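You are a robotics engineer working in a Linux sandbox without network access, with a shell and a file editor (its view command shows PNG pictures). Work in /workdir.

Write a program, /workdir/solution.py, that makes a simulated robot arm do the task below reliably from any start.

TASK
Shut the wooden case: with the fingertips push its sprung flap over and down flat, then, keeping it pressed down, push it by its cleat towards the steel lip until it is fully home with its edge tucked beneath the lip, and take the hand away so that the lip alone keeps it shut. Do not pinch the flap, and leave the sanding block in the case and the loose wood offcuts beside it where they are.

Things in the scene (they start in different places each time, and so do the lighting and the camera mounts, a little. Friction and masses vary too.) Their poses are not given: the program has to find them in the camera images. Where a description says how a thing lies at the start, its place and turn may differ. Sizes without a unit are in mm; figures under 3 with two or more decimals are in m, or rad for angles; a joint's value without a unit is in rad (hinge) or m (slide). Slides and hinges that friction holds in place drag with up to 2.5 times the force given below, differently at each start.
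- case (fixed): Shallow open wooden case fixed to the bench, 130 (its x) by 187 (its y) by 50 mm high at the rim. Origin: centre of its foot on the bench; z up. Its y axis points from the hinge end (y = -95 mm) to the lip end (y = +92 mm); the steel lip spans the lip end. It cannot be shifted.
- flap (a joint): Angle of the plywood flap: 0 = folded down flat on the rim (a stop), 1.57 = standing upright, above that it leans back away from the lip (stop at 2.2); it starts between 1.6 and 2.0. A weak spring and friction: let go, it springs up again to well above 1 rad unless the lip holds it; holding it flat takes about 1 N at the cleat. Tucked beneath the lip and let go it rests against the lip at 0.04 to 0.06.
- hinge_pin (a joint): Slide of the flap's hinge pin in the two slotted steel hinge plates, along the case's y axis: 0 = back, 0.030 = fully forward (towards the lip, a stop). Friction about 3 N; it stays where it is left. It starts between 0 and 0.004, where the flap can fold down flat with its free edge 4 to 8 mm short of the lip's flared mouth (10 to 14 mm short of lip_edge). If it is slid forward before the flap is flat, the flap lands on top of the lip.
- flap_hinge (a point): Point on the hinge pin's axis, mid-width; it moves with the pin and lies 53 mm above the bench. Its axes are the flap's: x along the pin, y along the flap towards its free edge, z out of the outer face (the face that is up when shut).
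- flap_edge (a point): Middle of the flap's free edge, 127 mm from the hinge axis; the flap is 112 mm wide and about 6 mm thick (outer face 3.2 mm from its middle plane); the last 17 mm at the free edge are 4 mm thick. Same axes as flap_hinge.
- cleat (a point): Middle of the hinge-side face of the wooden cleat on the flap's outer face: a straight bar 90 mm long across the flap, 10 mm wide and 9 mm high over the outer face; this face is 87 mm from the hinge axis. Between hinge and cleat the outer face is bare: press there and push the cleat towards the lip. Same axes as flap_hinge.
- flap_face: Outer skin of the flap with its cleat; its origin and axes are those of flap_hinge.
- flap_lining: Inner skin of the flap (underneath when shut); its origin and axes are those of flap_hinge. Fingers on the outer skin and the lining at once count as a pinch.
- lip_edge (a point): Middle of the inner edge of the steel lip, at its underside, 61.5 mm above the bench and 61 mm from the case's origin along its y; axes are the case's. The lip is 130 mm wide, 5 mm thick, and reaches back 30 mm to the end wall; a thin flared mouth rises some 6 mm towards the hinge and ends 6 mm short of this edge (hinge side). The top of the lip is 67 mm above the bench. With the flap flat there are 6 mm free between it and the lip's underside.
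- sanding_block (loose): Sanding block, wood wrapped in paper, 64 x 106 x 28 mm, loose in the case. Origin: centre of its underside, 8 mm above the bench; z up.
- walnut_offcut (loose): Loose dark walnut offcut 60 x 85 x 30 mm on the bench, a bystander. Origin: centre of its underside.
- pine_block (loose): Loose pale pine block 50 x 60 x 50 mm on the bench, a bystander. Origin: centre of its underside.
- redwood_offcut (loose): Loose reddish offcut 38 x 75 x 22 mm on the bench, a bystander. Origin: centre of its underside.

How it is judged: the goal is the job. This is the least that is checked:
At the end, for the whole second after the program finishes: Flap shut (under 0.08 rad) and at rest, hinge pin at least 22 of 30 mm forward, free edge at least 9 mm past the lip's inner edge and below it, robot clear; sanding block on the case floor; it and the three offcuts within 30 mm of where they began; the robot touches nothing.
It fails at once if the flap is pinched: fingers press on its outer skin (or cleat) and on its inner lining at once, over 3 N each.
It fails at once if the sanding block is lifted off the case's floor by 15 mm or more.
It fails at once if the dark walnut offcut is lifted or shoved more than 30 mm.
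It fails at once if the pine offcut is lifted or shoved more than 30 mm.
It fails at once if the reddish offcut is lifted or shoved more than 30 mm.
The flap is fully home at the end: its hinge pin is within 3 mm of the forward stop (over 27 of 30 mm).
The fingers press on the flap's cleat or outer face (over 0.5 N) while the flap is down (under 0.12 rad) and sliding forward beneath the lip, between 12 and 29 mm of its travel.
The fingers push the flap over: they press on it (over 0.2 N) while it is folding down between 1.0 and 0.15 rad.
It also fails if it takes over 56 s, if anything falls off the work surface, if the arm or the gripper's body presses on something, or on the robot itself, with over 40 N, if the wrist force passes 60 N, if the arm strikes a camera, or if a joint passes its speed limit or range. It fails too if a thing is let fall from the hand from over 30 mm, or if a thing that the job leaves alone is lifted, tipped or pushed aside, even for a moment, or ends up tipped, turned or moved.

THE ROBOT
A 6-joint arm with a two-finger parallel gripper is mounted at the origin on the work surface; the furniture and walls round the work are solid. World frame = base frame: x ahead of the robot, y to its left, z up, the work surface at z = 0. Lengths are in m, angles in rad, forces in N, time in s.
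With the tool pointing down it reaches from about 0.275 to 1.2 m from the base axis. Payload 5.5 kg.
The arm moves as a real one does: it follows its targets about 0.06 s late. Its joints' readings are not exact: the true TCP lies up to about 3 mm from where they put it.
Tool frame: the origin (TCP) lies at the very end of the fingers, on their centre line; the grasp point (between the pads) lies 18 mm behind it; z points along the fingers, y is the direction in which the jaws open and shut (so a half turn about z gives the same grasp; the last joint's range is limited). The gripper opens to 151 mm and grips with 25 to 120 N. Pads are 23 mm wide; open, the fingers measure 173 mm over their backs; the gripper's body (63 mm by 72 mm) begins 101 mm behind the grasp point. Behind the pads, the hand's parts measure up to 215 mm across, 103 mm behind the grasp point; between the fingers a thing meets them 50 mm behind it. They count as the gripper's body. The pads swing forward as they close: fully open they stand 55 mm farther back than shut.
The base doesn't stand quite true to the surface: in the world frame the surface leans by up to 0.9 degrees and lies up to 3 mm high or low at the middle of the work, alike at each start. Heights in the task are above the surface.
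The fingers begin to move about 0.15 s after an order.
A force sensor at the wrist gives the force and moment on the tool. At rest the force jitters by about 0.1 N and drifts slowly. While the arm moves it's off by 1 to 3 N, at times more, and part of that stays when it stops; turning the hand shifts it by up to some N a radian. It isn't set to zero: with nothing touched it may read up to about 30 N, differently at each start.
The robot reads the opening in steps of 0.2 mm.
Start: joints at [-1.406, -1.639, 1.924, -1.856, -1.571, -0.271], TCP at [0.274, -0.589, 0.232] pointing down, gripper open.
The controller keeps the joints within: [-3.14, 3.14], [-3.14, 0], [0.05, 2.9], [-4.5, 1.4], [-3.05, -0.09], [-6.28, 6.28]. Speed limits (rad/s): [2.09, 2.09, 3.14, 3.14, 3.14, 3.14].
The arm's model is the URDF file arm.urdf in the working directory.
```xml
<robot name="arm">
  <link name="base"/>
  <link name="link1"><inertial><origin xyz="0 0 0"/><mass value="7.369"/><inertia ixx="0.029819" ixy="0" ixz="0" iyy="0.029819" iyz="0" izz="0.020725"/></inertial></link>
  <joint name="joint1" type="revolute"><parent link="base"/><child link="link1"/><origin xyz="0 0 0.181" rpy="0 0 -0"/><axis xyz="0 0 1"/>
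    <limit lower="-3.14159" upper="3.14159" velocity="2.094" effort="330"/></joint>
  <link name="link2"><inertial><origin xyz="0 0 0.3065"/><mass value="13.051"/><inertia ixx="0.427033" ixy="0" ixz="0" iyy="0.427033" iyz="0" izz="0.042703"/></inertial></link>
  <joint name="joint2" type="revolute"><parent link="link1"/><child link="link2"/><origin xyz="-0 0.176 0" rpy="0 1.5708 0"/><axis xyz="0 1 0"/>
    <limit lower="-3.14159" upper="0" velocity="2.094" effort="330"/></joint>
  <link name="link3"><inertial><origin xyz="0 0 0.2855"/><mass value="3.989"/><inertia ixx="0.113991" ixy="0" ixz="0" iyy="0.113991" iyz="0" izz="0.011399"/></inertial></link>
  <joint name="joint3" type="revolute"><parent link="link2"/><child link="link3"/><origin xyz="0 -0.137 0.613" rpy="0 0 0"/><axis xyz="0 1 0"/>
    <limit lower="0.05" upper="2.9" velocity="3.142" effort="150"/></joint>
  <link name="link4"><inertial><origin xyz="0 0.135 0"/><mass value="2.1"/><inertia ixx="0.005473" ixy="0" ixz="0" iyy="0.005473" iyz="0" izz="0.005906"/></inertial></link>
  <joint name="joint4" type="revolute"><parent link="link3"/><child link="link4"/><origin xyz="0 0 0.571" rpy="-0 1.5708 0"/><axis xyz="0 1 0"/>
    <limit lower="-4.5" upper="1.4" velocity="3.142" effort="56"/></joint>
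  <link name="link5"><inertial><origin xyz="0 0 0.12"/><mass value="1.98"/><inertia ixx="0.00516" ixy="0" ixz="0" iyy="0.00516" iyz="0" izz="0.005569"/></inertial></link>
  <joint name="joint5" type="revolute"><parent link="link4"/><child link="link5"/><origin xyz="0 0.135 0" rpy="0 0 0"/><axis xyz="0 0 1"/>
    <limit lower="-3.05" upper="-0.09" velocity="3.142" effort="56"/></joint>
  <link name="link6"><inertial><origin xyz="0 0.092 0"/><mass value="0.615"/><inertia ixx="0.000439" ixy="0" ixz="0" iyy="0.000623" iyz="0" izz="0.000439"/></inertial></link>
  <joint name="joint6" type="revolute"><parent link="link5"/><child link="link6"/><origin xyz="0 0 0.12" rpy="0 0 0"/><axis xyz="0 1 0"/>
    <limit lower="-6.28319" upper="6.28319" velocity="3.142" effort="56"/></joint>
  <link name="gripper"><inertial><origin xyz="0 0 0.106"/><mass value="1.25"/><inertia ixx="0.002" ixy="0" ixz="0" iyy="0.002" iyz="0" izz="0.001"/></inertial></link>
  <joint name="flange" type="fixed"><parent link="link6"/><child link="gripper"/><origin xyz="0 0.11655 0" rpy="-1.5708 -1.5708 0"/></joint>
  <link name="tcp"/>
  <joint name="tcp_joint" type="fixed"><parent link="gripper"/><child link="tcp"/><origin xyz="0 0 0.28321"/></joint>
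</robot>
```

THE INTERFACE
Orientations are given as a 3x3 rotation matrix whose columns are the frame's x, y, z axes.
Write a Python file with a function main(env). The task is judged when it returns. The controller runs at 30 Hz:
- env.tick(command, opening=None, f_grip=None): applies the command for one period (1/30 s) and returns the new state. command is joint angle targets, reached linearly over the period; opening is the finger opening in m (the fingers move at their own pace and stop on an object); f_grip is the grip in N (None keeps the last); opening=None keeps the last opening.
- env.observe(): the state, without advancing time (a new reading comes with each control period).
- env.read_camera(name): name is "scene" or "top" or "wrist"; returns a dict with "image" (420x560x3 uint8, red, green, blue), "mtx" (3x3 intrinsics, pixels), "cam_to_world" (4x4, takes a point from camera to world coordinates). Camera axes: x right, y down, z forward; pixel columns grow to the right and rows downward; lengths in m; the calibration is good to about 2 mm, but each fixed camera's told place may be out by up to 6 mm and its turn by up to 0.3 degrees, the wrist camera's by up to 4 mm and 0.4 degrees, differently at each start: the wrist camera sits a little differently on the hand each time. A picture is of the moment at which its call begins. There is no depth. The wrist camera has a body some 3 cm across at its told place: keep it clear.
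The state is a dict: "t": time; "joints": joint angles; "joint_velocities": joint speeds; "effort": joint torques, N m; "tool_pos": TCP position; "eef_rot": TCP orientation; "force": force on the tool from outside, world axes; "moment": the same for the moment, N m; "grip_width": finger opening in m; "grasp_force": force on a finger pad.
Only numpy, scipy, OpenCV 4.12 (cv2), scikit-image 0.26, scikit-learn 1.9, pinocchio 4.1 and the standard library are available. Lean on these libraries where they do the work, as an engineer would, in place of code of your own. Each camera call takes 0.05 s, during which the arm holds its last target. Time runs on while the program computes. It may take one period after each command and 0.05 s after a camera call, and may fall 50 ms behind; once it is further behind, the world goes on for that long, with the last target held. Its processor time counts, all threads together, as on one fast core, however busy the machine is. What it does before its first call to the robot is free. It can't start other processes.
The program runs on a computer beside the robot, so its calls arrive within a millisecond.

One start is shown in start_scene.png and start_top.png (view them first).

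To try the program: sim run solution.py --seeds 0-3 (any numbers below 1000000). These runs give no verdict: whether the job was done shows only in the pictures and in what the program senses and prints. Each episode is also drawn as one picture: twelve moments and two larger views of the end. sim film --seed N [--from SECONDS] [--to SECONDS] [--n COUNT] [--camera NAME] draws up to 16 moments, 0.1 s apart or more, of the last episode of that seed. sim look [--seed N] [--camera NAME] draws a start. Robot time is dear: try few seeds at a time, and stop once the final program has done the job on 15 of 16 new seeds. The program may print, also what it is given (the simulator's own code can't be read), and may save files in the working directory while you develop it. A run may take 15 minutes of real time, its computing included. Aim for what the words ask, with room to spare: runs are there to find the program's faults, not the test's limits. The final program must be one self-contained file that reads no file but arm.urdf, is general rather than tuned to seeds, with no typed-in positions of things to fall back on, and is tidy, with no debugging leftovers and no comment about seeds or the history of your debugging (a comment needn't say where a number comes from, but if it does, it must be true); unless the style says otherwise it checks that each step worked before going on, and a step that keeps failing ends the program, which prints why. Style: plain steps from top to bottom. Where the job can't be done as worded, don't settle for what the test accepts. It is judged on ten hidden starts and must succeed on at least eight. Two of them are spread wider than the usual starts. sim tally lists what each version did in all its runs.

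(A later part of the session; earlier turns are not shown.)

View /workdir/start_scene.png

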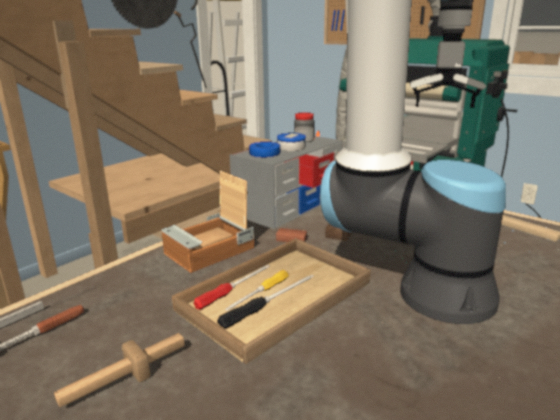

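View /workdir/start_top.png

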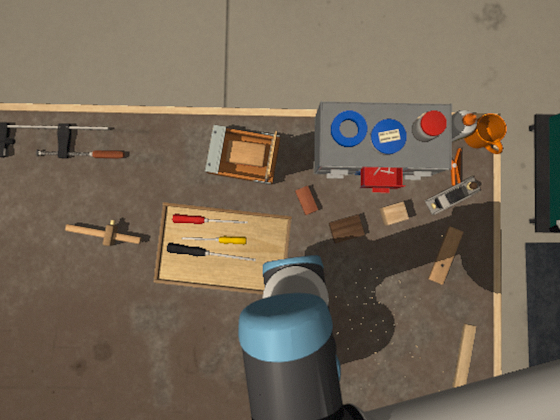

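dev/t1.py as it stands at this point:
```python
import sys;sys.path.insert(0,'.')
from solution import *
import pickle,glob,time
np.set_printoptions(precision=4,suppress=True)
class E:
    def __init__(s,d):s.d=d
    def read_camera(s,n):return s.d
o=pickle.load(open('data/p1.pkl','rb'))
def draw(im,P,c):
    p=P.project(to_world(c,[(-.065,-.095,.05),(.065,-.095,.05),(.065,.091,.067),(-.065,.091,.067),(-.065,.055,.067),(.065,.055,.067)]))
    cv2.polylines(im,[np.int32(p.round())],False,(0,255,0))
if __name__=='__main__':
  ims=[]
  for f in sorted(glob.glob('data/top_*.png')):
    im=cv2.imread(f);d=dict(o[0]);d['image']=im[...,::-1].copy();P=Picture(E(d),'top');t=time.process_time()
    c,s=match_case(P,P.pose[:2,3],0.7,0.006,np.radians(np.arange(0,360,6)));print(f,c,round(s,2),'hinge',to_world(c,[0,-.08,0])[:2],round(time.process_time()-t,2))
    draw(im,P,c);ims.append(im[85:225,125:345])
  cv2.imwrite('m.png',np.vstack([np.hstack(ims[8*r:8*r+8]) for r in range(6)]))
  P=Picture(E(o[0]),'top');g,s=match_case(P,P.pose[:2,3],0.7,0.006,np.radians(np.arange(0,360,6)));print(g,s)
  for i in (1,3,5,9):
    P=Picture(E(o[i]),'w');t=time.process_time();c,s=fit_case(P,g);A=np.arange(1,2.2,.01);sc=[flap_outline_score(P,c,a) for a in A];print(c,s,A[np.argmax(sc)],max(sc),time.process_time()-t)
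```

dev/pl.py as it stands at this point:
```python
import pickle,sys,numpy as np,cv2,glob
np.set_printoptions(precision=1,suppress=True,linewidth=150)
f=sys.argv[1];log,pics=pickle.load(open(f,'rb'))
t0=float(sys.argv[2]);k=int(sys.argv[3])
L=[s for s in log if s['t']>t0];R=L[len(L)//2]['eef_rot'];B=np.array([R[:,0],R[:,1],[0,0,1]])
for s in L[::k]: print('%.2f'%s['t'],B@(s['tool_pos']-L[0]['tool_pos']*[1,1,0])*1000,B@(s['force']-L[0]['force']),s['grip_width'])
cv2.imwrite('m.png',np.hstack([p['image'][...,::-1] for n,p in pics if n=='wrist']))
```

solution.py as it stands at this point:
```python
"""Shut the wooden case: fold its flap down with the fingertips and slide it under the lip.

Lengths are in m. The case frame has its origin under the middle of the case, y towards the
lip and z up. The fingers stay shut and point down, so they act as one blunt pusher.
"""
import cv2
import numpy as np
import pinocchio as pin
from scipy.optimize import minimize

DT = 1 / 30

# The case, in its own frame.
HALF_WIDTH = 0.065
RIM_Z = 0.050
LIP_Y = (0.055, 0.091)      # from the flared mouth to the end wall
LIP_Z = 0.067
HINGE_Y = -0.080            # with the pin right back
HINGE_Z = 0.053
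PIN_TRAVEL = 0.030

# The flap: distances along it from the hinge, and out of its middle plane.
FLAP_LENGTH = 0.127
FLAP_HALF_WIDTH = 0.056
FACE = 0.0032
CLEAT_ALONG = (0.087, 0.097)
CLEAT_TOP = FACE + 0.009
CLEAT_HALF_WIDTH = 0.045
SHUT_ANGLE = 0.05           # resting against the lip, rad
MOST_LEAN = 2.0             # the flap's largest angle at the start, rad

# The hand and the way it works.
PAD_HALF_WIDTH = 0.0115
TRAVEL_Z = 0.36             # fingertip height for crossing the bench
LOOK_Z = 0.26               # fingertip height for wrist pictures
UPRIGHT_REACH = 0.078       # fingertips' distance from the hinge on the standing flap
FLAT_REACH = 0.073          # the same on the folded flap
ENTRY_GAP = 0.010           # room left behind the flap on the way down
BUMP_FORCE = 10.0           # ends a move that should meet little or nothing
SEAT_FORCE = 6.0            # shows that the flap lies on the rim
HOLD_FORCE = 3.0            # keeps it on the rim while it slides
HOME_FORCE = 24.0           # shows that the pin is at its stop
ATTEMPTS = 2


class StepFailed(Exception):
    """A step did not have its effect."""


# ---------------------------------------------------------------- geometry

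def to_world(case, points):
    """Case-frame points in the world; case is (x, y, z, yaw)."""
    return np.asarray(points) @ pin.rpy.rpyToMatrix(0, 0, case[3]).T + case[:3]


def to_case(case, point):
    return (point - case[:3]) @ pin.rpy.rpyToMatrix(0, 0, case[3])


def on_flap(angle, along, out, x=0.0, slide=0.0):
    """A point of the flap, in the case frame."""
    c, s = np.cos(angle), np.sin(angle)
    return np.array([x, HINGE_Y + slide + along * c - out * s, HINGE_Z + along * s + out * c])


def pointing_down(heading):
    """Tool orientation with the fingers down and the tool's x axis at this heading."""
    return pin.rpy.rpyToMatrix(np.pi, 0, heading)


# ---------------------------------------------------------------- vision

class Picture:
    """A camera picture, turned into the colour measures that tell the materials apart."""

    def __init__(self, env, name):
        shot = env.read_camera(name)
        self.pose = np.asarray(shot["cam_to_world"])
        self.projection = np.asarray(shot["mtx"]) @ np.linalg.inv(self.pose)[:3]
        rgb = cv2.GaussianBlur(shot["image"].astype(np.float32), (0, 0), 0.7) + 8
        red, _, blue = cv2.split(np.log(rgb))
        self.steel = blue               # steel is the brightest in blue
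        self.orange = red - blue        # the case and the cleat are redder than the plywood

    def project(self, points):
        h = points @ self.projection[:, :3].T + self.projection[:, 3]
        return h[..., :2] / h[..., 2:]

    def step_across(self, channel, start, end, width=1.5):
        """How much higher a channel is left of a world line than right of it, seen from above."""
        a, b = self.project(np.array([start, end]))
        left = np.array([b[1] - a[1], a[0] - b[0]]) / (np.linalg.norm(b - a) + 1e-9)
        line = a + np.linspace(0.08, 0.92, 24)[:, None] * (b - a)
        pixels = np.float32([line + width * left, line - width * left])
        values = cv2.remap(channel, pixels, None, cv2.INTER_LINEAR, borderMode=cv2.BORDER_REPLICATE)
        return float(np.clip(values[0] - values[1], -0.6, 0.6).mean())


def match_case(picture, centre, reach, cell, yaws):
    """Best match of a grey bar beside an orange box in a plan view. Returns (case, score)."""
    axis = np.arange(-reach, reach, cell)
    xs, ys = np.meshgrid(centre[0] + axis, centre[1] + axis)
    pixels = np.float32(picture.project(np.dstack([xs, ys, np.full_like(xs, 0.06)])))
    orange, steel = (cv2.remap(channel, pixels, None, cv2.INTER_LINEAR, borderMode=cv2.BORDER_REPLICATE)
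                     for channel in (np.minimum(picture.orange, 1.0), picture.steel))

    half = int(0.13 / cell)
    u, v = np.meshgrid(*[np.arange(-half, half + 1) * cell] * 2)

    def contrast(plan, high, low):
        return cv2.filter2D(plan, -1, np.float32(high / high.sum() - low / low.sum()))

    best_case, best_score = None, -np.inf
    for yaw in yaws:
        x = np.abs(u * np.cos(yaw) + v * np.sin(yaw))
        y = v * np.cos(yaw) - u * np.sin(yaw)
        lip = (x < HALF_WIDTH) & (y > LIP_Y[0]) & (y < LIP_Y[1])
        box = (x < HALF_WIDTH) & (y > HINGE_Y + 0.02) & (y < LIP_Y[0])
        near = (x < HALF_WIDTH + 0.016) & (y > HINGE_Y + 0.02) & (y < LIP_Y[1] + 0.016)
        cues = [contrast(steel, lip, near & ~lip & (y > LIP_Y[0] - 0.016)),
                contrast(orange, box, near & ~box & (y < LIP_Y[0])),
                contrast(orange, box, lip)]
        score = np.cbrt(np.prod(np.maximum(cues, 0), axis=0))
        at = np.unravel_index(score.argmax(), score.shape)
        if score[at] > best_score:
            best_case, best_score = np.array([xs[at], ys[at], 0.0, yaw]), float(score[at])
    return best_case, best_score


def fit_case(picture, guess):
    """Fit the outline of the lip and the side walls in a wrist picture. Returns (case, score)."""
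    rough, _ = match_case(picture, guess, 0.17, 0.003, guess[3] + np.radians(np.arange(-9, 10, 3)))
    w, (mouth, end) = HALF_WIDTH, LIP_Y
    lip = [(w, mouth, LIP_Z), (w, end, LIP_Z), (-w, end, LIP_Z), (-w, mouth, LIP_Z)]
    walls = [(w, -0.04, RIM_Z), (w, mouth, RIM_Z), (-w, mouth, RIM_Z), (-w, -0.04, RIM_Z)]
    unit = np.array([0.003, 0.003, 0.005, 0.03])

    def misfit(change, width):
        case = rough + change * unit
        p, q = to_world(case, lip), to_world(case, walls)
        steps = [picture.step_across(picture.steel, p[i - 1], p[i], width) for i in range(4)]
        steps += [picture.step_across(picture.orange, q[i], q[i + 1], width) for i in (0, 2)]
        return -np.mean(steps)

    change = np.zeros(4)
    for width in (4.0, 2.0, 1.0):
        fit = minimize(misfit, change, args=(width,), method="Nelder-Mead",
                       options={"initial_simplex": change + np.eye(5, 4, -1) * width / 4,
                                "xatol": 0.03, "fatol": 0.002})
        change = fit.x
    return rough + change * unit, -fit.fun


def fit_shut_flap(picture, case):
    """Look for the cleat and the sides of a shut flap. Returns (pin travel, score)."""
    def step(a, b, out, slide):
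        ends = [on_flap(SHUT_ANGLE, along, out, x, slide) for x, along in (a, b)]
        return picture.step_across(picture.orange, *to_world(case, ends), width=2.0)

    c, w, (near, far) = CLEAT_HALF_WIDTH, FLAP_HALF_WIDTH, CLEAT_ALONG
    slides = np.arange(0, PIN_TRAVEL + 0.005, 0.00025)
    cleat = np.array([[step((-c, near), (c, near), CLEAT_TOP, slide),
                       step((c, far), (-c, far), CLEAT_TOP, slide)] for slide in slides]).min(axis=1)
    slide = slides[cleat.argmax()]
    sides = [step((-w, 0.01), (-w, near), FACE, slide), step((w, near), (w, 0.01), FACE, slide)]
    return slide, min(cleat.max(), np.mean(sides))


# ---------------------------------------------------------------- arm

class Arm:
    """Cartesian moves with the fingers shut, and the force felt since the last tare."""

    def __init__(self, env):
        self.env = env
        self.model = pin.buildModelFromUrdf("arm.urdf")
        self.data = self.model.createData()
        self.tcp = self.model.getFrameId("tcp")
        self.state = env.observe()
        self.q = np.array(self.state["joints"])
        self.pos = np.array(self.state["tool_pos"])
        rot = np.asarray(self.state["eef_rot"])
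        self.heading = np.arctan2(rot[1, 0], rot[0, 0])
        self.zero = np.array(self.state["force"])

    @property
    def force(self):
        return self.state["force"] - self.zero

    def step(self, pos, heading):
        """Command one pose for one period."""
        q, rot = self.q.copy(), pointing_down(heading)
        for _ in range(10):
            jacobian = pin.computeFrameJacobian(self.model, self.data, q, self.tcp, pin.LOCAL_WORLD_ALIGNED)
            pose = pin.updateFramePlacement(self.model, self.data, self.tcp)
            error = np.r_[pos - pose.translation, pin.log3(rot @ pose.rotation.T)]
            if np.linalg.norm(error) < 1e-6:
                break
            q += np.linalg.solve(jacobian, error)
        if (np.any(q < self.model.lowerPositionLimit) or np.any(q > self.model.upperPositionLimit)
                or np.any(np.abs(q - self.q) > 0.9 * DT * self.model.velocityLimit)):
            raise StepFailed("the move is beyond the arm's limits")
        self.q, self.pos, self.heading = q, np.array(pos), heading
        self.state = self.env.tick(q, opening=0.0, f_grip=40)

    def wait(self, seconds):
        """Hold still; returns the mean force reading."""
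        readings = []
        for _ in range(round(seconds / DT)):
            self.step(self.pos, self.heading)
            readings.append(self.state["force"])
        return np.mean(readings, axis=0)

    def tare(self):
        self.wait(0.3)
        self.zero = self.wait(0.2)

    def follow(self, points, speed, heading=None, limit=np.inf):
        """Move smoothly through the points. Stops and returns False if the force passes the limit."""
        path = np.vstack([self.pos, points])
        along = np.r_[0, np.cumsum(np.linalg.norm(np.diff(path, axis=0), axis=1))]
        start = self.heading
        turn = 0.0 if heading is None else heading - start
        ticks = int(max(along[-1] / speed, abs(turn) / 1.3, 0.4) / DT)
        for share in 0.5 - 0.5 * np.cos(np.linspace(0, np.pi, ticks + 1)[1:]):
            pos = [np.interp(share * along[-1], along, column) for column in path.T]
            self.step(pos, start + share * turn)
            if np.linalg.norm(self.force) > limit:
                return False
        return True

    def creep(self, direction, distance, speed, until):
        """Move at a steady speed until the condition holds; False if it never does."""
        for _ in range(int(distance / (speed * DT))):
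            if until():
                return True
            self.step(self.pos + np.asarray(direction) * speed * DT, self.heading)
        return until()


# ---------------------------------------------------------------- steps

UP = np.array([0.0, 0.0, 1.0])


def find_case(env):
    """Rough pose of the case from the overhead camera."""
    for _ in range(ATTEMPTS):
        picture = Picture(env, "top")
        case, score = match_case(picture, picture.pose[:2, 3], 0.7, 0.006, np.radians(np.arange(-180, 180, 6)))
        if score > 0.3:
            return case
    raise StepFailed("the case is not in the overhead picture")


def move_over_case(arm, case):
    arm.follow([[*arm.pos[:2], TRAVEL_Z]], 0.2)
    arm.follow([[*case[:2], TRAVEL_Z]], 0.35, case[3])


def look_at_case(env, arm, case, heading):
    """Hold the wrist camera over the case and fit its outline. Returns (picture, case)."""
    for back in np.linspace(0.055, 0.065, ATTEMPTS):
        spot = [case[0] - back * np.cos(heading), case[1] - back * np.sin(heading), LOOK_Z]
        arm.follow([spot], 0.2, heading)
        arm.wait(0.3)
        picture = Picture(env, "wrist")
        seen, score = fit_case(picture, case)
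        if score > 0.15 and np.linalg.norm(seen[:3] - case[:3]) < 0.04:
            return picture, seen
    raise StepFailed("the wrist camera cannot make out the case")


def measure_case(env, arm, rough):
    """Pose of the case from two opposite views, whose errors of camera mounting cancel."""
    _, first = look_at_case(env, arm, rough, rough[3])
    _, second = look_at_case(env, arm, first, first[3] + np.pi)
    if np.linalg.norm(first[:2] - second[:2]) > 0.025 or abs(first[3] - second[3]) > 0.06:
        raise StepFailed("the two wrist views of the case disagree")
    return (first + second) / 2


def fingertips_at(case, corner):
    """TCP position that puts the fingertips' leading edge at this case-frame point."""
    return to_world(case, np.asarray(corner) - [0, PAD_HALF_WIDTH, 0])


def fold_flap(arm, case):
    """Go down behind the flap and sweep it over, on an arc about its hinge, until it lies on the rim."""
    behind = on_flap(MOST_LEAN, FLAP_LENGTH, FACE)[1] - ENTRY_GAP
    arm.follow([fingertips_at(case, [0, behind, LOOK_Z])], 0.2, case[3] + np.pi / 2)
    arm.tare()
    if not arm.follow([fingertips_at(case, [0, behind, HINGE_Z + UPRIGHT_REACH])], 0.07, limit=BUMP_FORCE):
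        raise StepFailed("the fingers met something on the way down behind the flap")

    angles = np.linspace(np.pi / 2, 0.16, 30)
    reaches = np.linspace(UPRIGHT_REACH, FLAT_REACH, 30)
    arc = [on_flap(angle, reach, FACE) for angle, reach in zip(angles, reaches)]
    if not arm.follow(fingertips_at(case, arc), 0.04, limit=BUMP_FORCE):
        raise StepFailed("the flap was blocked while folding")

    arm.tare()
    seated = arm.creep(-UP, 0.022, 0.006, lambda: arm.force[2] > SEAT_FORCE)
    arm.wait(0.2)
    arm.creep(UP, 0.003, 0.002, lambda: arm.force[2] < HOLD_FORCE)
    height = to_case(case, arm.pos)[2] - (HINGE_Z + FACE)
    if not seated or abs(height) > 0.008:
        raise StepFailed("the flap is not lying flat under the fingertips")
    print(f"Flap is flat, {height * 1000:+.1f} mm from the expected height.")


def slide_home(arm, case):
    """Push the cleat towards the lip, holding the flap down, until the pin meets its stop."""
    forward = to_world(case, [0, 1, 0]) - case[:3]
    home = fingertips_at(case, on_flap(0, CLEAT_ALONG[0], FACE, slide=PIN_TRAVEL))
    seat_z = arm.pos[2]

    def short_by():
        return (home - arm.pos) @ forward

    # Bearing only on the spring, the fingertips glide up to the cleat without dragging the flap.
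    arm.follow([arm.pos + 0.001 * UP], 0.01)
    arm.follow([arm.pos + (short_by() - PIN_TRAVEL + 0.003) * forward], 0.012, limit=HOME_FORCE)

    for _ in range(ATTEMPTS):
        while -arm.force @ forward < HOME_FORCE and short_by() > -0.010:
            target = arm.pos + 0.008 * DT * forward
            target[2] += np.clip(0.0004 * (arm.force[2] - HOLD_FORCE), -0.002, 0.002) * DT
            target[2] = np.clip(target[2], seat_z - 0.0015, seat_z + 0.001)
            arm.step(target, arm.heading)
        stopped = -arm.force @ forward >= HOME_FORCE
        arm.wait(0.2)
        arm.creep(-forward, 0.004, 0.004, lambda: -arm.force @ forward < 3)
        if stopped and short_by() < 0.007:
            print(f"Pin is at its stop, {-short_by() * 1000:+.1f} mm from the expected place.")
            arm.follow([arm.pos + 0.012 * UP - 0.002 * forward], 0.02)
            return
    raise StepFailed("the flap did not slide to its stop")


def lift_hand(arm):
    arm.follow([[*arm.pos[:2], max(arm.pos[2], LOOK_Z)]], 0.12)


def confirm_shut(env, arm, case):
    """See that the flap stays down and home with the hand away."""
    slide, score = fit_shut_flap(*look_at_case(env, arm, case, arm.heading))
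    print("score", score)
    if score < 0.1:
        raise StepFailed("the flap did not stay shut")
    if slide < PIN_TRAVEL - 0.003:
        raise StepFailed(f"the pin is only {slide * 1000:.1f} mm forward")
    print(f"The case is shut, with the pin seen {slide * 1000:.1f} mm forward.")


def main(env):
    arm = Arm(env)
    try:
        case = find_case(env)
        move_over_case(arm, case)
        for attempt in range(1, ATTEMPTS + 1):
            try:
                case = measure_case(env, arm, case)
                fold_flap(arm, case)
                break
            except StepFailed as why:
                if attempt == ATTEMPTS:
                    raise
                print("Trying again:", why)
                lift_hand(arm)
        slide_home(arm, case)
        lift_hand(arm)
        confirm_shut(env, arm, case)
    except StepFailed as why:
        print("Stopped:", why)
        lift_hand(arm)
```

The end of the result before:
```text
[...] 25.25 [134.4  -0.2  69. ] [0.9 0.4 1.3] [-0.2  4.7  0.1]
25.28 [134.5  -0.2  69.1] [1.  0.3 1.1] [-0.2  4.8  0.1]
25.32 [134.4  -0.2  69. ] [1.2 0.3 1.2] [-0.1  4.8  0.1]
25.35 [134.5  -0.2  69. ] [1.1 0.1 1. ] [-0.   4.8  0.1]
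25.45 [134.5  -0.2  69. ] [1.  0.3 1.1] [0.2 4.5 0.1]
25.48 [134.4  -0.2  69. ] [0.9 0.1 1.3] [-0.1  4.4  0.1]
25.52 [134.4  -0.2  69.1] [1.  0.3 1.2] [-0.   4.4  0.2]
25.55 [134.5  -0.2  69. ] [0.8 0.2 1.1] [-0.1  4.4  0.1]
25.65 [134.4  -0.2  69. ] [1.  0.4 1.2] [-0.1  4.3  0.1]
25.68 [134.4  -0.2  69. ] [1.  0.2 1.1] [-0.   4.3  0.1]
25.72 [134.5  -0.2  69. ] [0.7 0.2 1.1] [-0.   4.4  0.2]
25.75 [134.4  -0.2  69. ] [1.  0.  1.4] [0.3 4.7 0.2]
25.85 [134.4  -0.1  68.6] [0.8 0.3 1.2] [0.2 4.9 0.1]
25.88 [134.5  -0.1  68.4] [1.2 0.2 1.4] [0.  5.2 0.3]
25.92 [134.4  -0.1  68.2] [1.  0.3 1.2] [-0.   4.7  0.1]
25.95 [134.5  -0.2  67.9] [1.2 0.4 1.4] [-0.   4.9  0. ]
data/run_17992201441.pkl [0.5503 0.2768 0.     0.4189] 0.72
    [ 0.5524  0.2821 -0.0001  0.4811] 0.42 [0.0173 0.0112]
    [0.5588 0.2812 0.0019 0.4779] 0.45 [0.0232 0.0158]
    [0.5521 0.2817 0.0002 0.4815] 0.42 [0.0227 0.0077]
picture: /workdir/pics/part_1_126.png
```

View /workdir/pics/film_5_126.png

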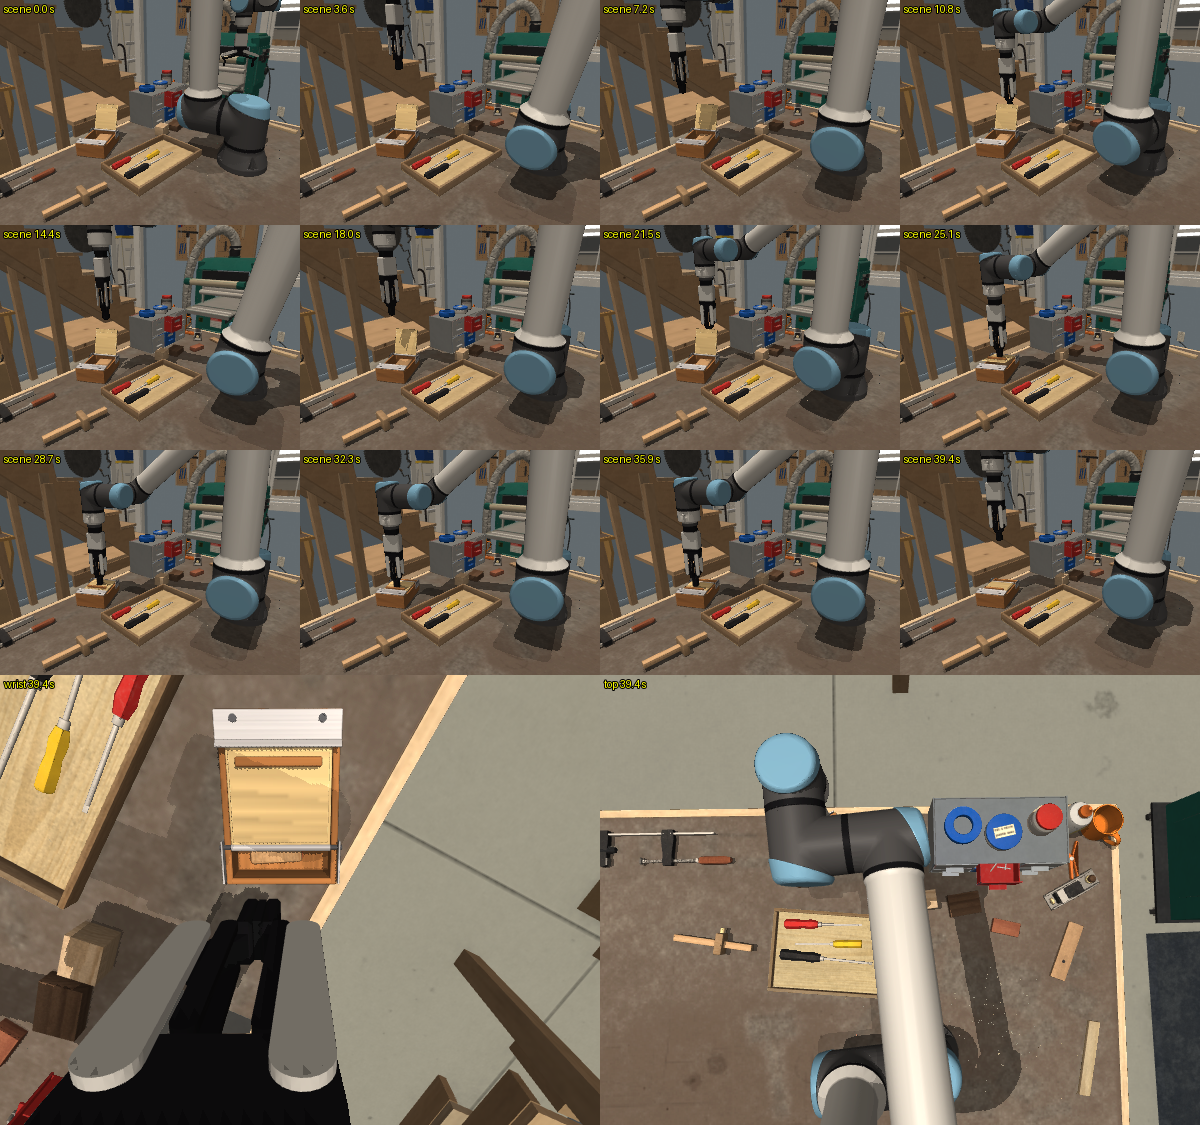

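```bash
cd /workdir; python3 - <<'E'
s=open('solution.py').read()
def rep(a,b):
    global s
    assert s.count(a)==1,a
    s=s.replace(a,b)
rep('''UPRIGHT_REACH = 0.078       # fingertips' distance from the hinge on the standing flap
FLAT_REACH = 0.073          # the same on the folded flap
ENTRY_GAP = 0.010           # room left behind the flap on the way down
''','''ENTRY_ANGLE = 2.27          # about the hinge, rad: clears the cleat of a flap leaning at 2.0
ENTRY_TILT = 0.25           # rad; keeps a leaning flap's free edge from wedging on the fingers
ENTRY_REACH = 0.081         # fingertips' distance from the hinge behind the flap
FLAT_REACH = 0.073          # the same on the folded flap
''')
rep("MOST_LEAN = 2.0             # the flap's largest angle at the start, rad\n","")
rep('''def pointing_down(heading):
    """Tool orientation with the fingers down and the tool's x axis at this heading."""
    return pin.rpy.rpyToMatrix(np.pi, 0, heading)''','''def pointing_down(heading, tilt):
    """Tool orientation: its x axis at this heading, the fingers tilted from straight down towards it."""
    return pin.rpy.rpyToMatrix(np.pi, -tilt, heading)''')
rep("rot[0, 0])\n","rot[0, 0])\n        self.tilt = 0.0\n")
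rep('''    def step(self, pos, heading):
        """Command one pose for one period."""
        q, rot = self.q.copy(), pointing_down(heading)''','''    def step(self, pos):
        """Command this position, at the present heading and tilt, for one period."""
        q, rot = self.q.copy(), pointing_down(self.heading, self.tilt)''')
rep("self.q, self.pos, self.heading = q, np.array(pos), heading","self.q, self.pos = q, np.array(pos)")
rep("self.step(self.pos, self.heading)","self.step(self.pos)")
rep("speed * DT, self.heading)","speed * DT)")
rep("arm.step(target, arm.heading)","arm.step(target)")
a=s.index("    def follow(");b=s.index("            if np.linalg.norm(self.force) > limit")
s=s[:a]+'''    def follow(self, points, speed, heading=None, tilt=None, limit=np.inf):
        """Move smoothly through the points. Stops and returns False if the force passes the limit."""
        path = np.tile([*self.pos, self.heading, self.tilt], (len(points) + 1, 1))
        path[1:, :3] = points
        if heading is not None:
            path[1:, 3] = heading
        if tilt is not None:
            path[1:, 4] = tilt
        legs = np.diff(path, axis=0)
        seconds = np.maximum(np.linalg.norm(legs[:, :3], axis=1) / speed,
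                             np.linalg.norm(legs[:, 3:], axis=1) / TURN_SPEED)
        times = np.r_[0, np.cumsum(seconds)]
        ticks = int(max(times[-1], 0.4) / DT)
        for share in 0.5 - 0.5 * np.cos(np.linspace(0, np.pi, ticks + 1)[1:]):
            *pos, self.heading, self.tilt = [np.interp(share * times[-1], times, column) for column in path.T]
            self.step(pos)
'''+s[b:]
rep("BUMP_FORCE = 10.0 ","TURN_SPEED = 1.2            # rad/s\nBUMP_FORCE = 10.0 ")
rep("arm.follow([spot], 0.2, heading)","arm.follow([spot], 0.2, heading, tilt=0.0)")
a=s.index("def fingertips_at(");b=s.index("    arm.tare()\n    seated")
s=s[:a]+'''def fingertips_at(case, corner, tilt=0.0):
    """TCP position that puts the fingertips' leading edge at this case-frame point."""
    return to_world(case, corner - PAD_HALF_WIDTH * np.array([0, np.cos(tilt), np.sin(tilt)]))


def fold_flap(arm, case):
    """Go down behind the flap and sweep it over, on an arc about its hinge, until it lies on the rim."""
    angles = np.linspace(ENTRY_ANGLE, 0.16, 40)
    reaches = np.linspace(ENTRY_REACH, FLAT_REACH, 40)
    tilts = np.interp(angles, [0.3, 1.3], [0.0, ENTRY_TILT])
    arc = [fingertips_at(case, on_flap(angle, reach, FACE), tilt)
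           for angle, reach, tilt in zip(angles, reaches, tilts)]

    heading = case[3] + np.pi / 2
    along_fingers = pointing_down(heading, ENTRY_TILT)[:, 2]
    arm.follow([arc[0] - 0.12 * along_fingers], 0.15, heading, ENTRY_TILT)
    arm.tare()
    if not arm.follow(arc[:1], 0.05, limit=BUMP_FORCE):
        raise StepFailed("the fingers met something on the way down behind the flap")
    if not arm.follow(arc[1:], 0.04, tilt=tilts[1:], limit=BUMP_FORCE):
        raise StepFailed("the flap was blocked while folding")

'''+s[b:]
rep('    print("score", score)\n','')
rep("The fingers stay shut and point down, so they act as one blunt pusher.","The fingers stay shut, so they act as one blunt pusher and cannot pinch.")
open('solution.py','w').write(s)
E
cat > dev/sum.py <<'E'
import sys;sys.path.insert(0,'.');sys.path.insert(0,'dev')
from t1 import *
np.set_printoptions(precision=3,suppress=True,linewidth=200)
def lean(P,c):
    A=np.arange(1.5,2.15,.01);sc=[]
    for a in A:
        p=to_world(c,[on_flap(a,.127,.002,x,.002) for x in(-.056,.056)]);sc.append(P.step_across(P.pw,*p))
    return A[np.argmax(sc)]
for f in sys.argv[1:]:
    log,pics=pickle.load(open(f,'rb'));P=Picture(E(pics[0][1]),'')
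    g,s=match_case(P,P.pose[:2,3],0.7,0.006,np.radians(np.arange(-180,180,6)));cs=[];an=[];ss=[]
    for n,p in pics[1:3]:
        P=Picture(E(p),'');c,s=fit_case(P,g);cs.append(c);ss.append(s);l=np.log(cv2.GaussianBlur(p['image'].astype('f4'),(0,0),.7)+8);P.pw=l[...,1]-l[...,2]-1.2*(l[...,0]-l[...,1]);an.append(lean(P,c))
    c=np.mean(cs,0);X=np.array([to_case(c,s['tool_pos']) for s in log]);R=pin.rpy.rpyToMatrix(0,0,c[3]);F=np.array([s['force'] for s in log])@R
    i0=np.argmax((X[:,2]<.225)&(np.arange(len(X))>200));i1=np.argmax(X[:,2]<.072);F0=F-F[i0]
    i2=np.argmin(F0[:,1]);Fs=F-F[i1+45:i1+50].mean(0);m=(X[:,1]>.002)&(X[:,1]<.022)&(X[:,2]<.07)&(np.arange(len(X))<i2)
    P=Picture(E(pics[-1][1]),'');c2,s=fit_case(P,g);ss+=[s,fit_shut_flap(P,c2)[1]]
    print(f[-9:-4],c,'hingeY %.3f'%to_world(c,[0,-.08,0])[1],'lean',np.array(an),'fold max %.1f'%np.linalg.norm(F0[i0:i1],axis=1).max(),'push %.1f..%.1f down %.1f..%.1f'%(-Fs[m,1].max(),-Fs[m,1].min(),Fs[m,2].min(),Fs[m,2].max()),np.array(ss))
E
python3 dev/sum.py data/run_*; mkdir data/old; mv data/run_* data/old;  cat solution.py dev/wrap.py > dev/d.py; for s in 126 115 138; do sim run dev/d.py --seeds $s; done; python3 dev/sum.py data/run_*; sim film --seed 115 --from 10 --to 17 --n 12 --camera scene
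```

```text
99960 [ 0.55   0.323  0.002 -0.527] hingeY 0.254 lean [1.65 1.64] fold max 2.6 push 8.2..9.4 down 2.2..3.2 [0.415 0.392 0.388 0.398]
01068 [ 0.578  0.169 -0.004  0.312] hingeY 0.093 lean [1.74 1.75] fold max 2.2 push 6.2..6.8 down -0.5..2.9 [0.384 0.402 0.341 0.538]
01441 [0.556 0.282 0.001 0.48 ] hingeY 0.211 lean [1.96 1.95] fold max 11.5 push 6.8..7.7 down -0.3..3.0 [0.417 0.446 0.4   0.426]
01697 [ 0.571  0.324 -0.003 -0.17 ] hingeY 0.245 lean [1.64 1.64] fold max 2.4 push 6.0..6.9 down 0.7..3.1 [0.434 0.41  0.418 0.335]
01703 [ 0.523  0.388 -0.002 -0.327] hingeY 0.312 lean [1.94 1.95] fold max 2.5 push 8.4..9.4 down 1.3..3.2 [0.401 0.388 0.366 0.421]
seed 126: ran (30.54 s, 1.01 s of it while the program computed)
  peaks (forces smoothed over 0.04 s; joint_speed as a share of its limit): {'wrist_N': 25.59, 'joint_speed': 0.62}
  printed:
    Flap is flat, -0.5 mm from the expected height.
    Pin is at its stop, -0.6 mm from the expected place.
    The case is shut, with the pin seen 30.0 mm forward.
    data/run_17992203499.pkl
seed 126 drawn, picture: /workdir/pics/film_8_126.png
1 run
seed 115: ran (28.86 s, 0.62 s of it while the program computed)
  peaks (forces smoothed over 0.04 s; joint_speed as a share of its limit): {'wrist_N': 25.08, 'joint_speed': 0.59}
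  printed:
    Flap is flat, +4.5 mm from the expected height.
    Pin is at its stop, -0.6 mm from the expected place.
    The case is shut, with the pin seen 29.5 mm forward.
    data/run_17992203766.pkl
seed 115 drawn, picture: /workdir/pics/film_9_115.png
1 run
seed 138: ran (30.25 s, 0.82 s of it while the program computed)
  peaks (forces smoothed over 0.04 s; joint_speed as a share of its limit): {'wrist_N': 24.62, 'joint_speed': 0.63}
  printed:
    Flap is flat, -0.5 mm from the expected height.
    Pin is at its stop, -0.5 mm from the expected place.
    The case is shut, with the pin seen 29.8 mm forward.
    data/run_17992204023.pkl
seed 138 drawn, picture: /workdir/pics/film_10_138.png
1 run
03499 [0.556 0.282 0.001 0.479] hingeY 0.211 lean [1.96 1.95] fold max 2.7 push 6.7..8.0 down -0.3..3.0 [0.416 0.446 0.398 0.424]
03766 [ 0.578  0.169 -0.004  0.311] hingeY 0.093 lean [1.74 1.75] fold max 2.8 push 6.1..6.8 down -0.3..2.8 [0.384 0.401 0.343 0.539]
04023 [0.53  0.281 0.001 0.434] hingeY 0.208 lean [2. 2.] fold max 2.7 push 6.7..7.9 down -0.1..3.1 [0.404 0.396 0.373 0.388]
picture: /workdir/pics/part_2_115.png
```

```bash
cd /workdir; sim film --seed 115 --from 10.5 --to 13 --n 6 --camera scene; sim film --seed 138 --from 11.5 --to 17.5 --n 12 --camera wrist; ls -t pics | head -3; python3 dev/pl.py data/run_17992204023.pkl 19 4 | head -60
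```

View /workdir/pics/part_2_115.png

```text
picture: /workdir/pics/part_3_115.png
picture: /workdir/pics/part_4_138.png
part_4_138.png
part_3_115.png
part_2_115.png
19.03 [-0.1  0.  56.3] [0. 0. 0.] 0.0
19.17 [-0.1 -0.  56.5] [-0.3  0.9 -1.8] 0.0
19.30 [-0.1 -0.1 56.6] [-0.8  1.8 -3.9] 0.0
19.43 [-0.  -0.2 56.8] [-1.   2.1 -5.4] 0.0
19.57 [-0.1 -0.3 57.1] [-2.   2.8 -7.1] 0.0
19.70 [-0.1 -0.3 57.5] [-2.3  2.8 -7.4] 0.0
19.83 [-0.1 -0.2 57.6] [-3.   2.6 -7.4] 0.0
19.97 [ 0.4 -0.3 57.6] [-3.7  2.9 -7.7] 0.0
20.10 [ 1.6 -0.3 57.6] [-4.   2.7 -7.7] 0.0
20.23 [ 3.4 -0.3 57.6] [-4.   2.6 -7.8] 0.0
20.37 [ 5.5 -0.3 57.6] [-3.7  2.6 -7.5] 0.0
20.50 [ 8.  -0.3 57.6] [-3.6  2.9 -7.2] 0.0
20.63 [10.5 -0.3 57.6] [-4.2  2.9 -7.5] 0.0
20.77 [12.9 -0.2 57.6] [-3.9  2.5 -7.2] 0.0
20.90 [14.9 -0.3 57.6] [-9.4  2.7 -7.9] -0.0
21.03 [16.2 -0.3 57.7] [-9.1  2.5 -8. ] -0.0
21.17 [17.3 -0.2 57.7] [-9.   3.  -8.6] -0.0
21.30 [17.7 -0.2 57.7] [-8.9  3.1 -8. ] -0.0
21.43 [18.6 -0.2 57.5] [-9.   2.6 -8.1] -0.0
21.57 [19.7 -0.2 57.3] [-8.8  2.5 -7.9] -0.0
21.70 [20.7 -0.2 57.1] [-8.5  2.2 -7. ] 0.0
21.83 [21.8 -0.2 57. ] [-9.   1.8 -6.9] 0.0
21.97 [22.9 -0.1 56.8] [-8.9  2.  -6.6] 0.0
22.10 [24.  -0.2 56.7] [-9.1  2.  -6.7] 0.0
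22.23 [25.  -0.1 56.5] [-8.9  1.3 -6. ] 0.0
22.37 [26.  -0.1 56.5] [-8.6  1.5 -5.6] 0.0
22.50 [27.1 -0.1 56.4] [-9.1  1.  -5.1] 0.0
22.63 [28.2 -0.1 56.3] [-8.7  1.7 -4.5] 0.0
22.77 [29.3 -0.1 56.3] [-8.9  1.4 -4.4] 0.0
22.90 [30.3 -0.1 56.3] [-9.1  1.2 -4.8] 0.0
23.03 [31.4 -0.1 56.3] [-9.1  0.9 -4.5] 0.0
23.17 [32.4 -0.1 56.3] [-9.   1.2 -4.1] 0.0
23.30 [33.5 -0.  56.3] [-9.3  1.  -4.1] 0.0
23.43 [34.6 -0.1 56.3] [-9.   1.2 -4.2] 0.0
23.57 [35.7 -0.  56.3] [-8.7  1.2 -4.1] 0.0
23.70 [36.7 -0.  56.2] [-9.3  1.3 -4.2] 0.0
23.83 [37.8  0.  56.2] [-8.9  1.1 -4.1] 0.0
23.97 [38.9 -0.1 56.2] [-8.9  1.2 -4.4] 0.0
24.10 [39.9 -0.1 56.2] [-8.8  0.8 -4.3] 0.0
24.23 [41.  -0.1 56.2] [-8.5  1.3 -3.9] 0.0
24.37 [42.1 -0.  56.2] [-9.1  1.  -4.4] 0.0
24.50 [43.1 -0.1 56.1] [-9.   1.1 -4. ] 0.0
24.63 [44.2 -0.1 56.1] [-9.   0.6 -4.2] 0.0
24.77 [45.  -0.  56.2] [-14.2   0.8  -4.8] 0.0
24.90 [45.4  0.  56.2] [-22.2   0.8  -5.7] -0.0
25.03 [45.6  0.1 56.2] [-27.9   0.7  -6.5] -0.0
25.17 [45.6  0.  56.1] [-27.5   0.7  -6.4] -0.0
25.30 [45.4  0.  56.1] [-24.5   0.7  -6.2] -0.0
25.43 [45.3 -0.  56.1] [-20.4   0.7  -5.2] 0.0
25.57 [45.1  0.  56.1] [-15.9   1.2  -4.5] 0.0
25.70 [45.  -0.  56.1] [-11.9   0.9  -3.8] 0.0
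25.83 [44.8 -0.  56.1] [-7.6  1.2 -3.2] 0.0
25.97 [44.7 -0.  56.1] [-3.7  1.3 -2.7] 0.0
26.10 [44.6 -0.3 56.9] [-4.   2.3 -8.4] 0.0
26.23 [44.  -0.4 60.1] [-3.3  2.5 -7.9] -0.0
26.37 [43.4 -0.3 64.1] [-2.5  2.4 -8.2] 0.0
26.50 [42.9 -0.3 67.1] [-2.8  2.8 -7.9] 0.0
26.63 [42.8 -0.4 68.3] [-3.3  3.  -9.1] 0.0
26.77 [42.8 -0.6 73.6] [-3.   2.8 -9.1] 0.0
26.90 [42.9 -0.5 85.3] [-3.1  2.4 -9.4] 0.0
```

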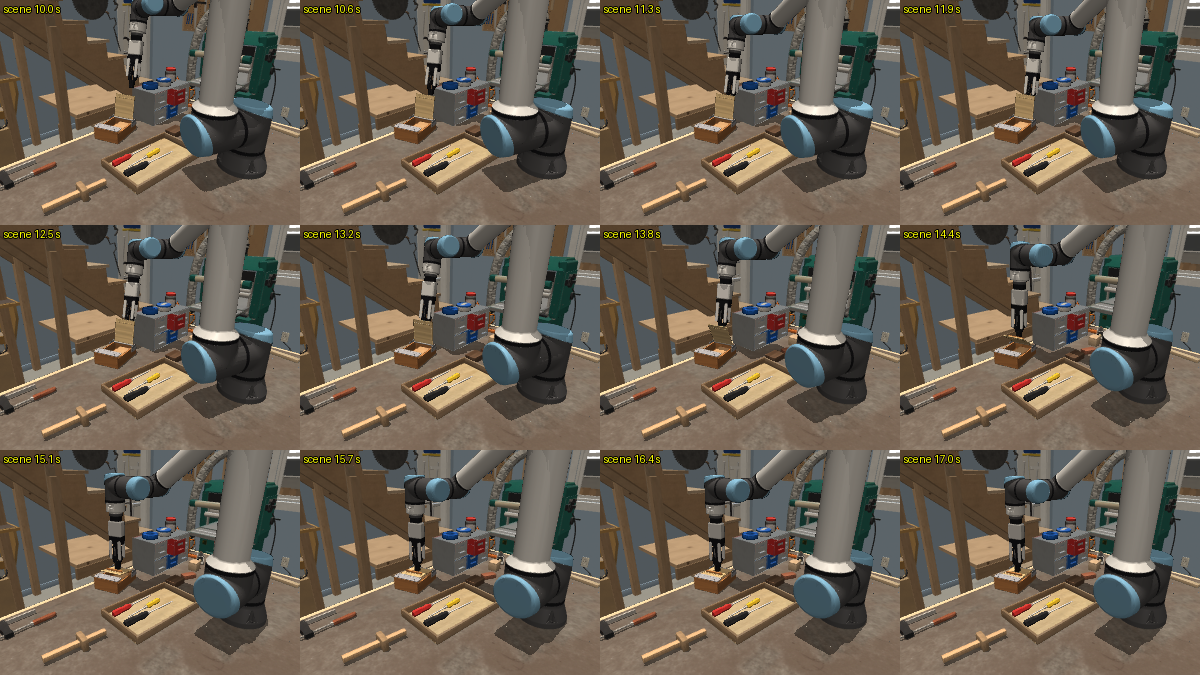

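```bash
cd /workdir; python3 - <<'E'
s=open('solution.py').read()
def rep(a,b):
    global s
    assert s.count(a)==1,a
    s=s.replace(a,b)
rep("red, _, blue = cv2.split","red, green, blue = cv2.split")
rep("redder than the plywood\n","redder than the plywood\n        self.plywood = (green - blue) - 1.2 * (red - green)\n")
rep("ENTRY_ANGLE = 2.27          # about the hinge, rad: clears the cleat of a flap leaning at 2.0\n","ENTRY_LEAD = 0.28           # rad behind the flap at which the fingers go down, clear of its cleat\n")
rep("SHUT_ANGLE = 0.05 ","MOST_LEAN = 2.0             # the largest starting angle, rad\nSHUT_ANGLE = 0.05 ")
rep('''def fit_shut_flap(''','''def fit_lean(picture, case):
    """Angle of the standing flap from its free edge, erring towards leaning further back."""
    angles = np.arange(1.5, MOST_LEAN + 0.1, 0.01)
    edges = [[on_flap(angle, FLAP_LENGTH, FACE, x) for x in (-FLAP_HALF_WIDTH, FLAP_HALF_WIDTH)]
             for angle in angles]
    steps = np.array([picture.step_across(picture.plywood, *to_world(case, edge)) for edge in edges])
    if steps.max() < 0.08:
        return MOST_LEAN
    return angles[steps > 0.5 * steps.max()].max()


def fit_shut_flap(''')
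rep('''"""Pose of the case from two opposite views, whose errors of camera mounting cancel."""
    _, first =''','''"""Pose of the case and lean of its flap from two opposite views, whose mounting errors cancel."""
    first_picture, first =''')
rep("    _, second = ","    second_picture, second = ")
rep("    return (first + second) / 2\n","""    lean = min(max(fit_lean(first_picture, first), fit_lean(second_picture, second)), MOST_LEAN)
    print(f"Case measured; its flap stands at about {lean:.2f} rad.")
    return (first + second) / 2, lean
""")
rep("def fold_flap(arm, case):","def fold_flap(arm, case, lean):")
rep("np.linspace(ENTRY_ANGLE, 0.16","np.linspace(lean + ENTRY_LEAD, 0.16")
rep("case = measure_case(env, arm, case)","case, lean = measure_case(env, arm, case)")
rep("fold_flap(arm, case)\n","fold_flap(arm, case, lean)\n")
rep("np.clip(0.0004 * (arm","np.clip(0.0006 * (arm")
open('solution.py','w').write(s)
E
cat > dev/t3.py <<'E'
import sys;sys.path.insert(0,'.');sys.path.insert(0,'dev')
from t1 import *
np.set_printoptions(linewidth=220)
for f in sys.argv[1:]:
    log,pics=pickle.load(open(f,'rb'));P=Picture(E(pics[0][1]),'')
    g,s=match_case(P,P.pose[:2,3],0.7,0.006,np.radians(np.arange(-180,180,6)))
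    for n,p in pics[1:3]:
        P=Picture(E(p),'');c,s=fit_case(P,g)
        st=[P.step_across(P.plywood,*to_world(c,[on_flap(a,.127,FACE,x) for x in(-.056,.056)])) for a in np.arange(1.5,2.1,.02)]
        print(f[-9:-4],'%.2f'%fit_lean(P,c),np.int32(np.array(st)*100))
E
python3 dev/t3.py data/old/run_* data/run_*
```

View /workdir/pics/part_4_138.png

```text
99960 1.63 [ 0  0  0  0  0  1 11  1  0  0  0  0  0  0  0  0  0  0  0  0  0  0  0  0  0  0  0  0  0  0  0]
99960 1.63 [ 0  0  0  0  0  2 10  1  0  0  0  0  0  0  0  0  0  0  0  0  0  0  0  0  0  0  0 -1  0  0  0]
01068 1.72 [ 0  0  0  0  0  0 -2  2  0 -3  2 12  0  0  0  0  0  0  0  0  0  0  0  0  0  0  0  0  0  0  0]
01068 1.73 [ 0  0  0  0  0 -1  1  0  0 -3  0 13  3  0  0  0  0  0  0  0  0  0  0  0  0  0  0  0  0  0  0]
01441 1.95 [ 0  0  0  0  0  0  0  0  0  0  0  0  0  0 -1  0  1  0  0  0 -1  6 12  1  0  0  0  0  0  0  0]
01441 1.93 [ 0  0  0  0  0  0  0  0  0  0  0  0  0  0  0  0  0  0  0  0  3 10  4  0  0  0  0  0  0  0  0]
01697 1.62 [ 0  0  0  0 -1  5  9  0  0  0  0  0  0  0  0  0  0  0  0  0  0  0  0  0  0  0  0  0  0  0  0]
01697 1.62 [ 0  0  0  0 -2  3  9  0  0  0  0  0  0  0  0  0  0  0  0  0  0  0  0  0  0  0  0  0  0  0  0]
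01703 1.92 [ 0  0  0  0  0  0  0  0  0  0  0  0  0 -1  0  0  0  0  0  0 11  8  0  0  0  0  0  0  0  0  0]
01703 1.94 [ 0  0  0  0  0  0  0  0  0  0  0  0  0 -1  0  0  0  0  0 -1  3 13  7  0  0  0  0  0  0  0  0]
03499 1.95 [ 0  0  0  0  0  0  0  0  0  0  0  0  0  0 -1  0  1  0  0  0 -1  6 12  1  0  0  0  0  0  0  0]
03499 1.93 [ 0  0  0  0  0  0  0  0  0  0  0  0  0  0  0  0  0  0  0  0  3 11  4  0  0  0  0  0  0  0  0]
03766 1.72 [ 0  0  0  0  0  0 -2  2  0 -3  2 12  0  0  0  0  0  0  0  0  0  0  0  0  0  0  0  0  0  0  0]
03766 1.73 [ 0  0  0  0  0 -2  1  0  0 -2 -1 12  4  0  0  0  0  0  0  0  0  0  0  0  0  0  0  0  0  0  0]
04023 1.98 [0 0 0 0 0 0 0 0 0 0 0 0 0 0 0 0 0 0 0 0 0 0 0 6 6 0 0 0 0 0 0]
04023 2.00 [0 0 0 0 0 0 0 0 0 0 0 0 0 0 0 0 0 0 0 0 0 0 1 7 4 0 0 0 0 0 0]
```

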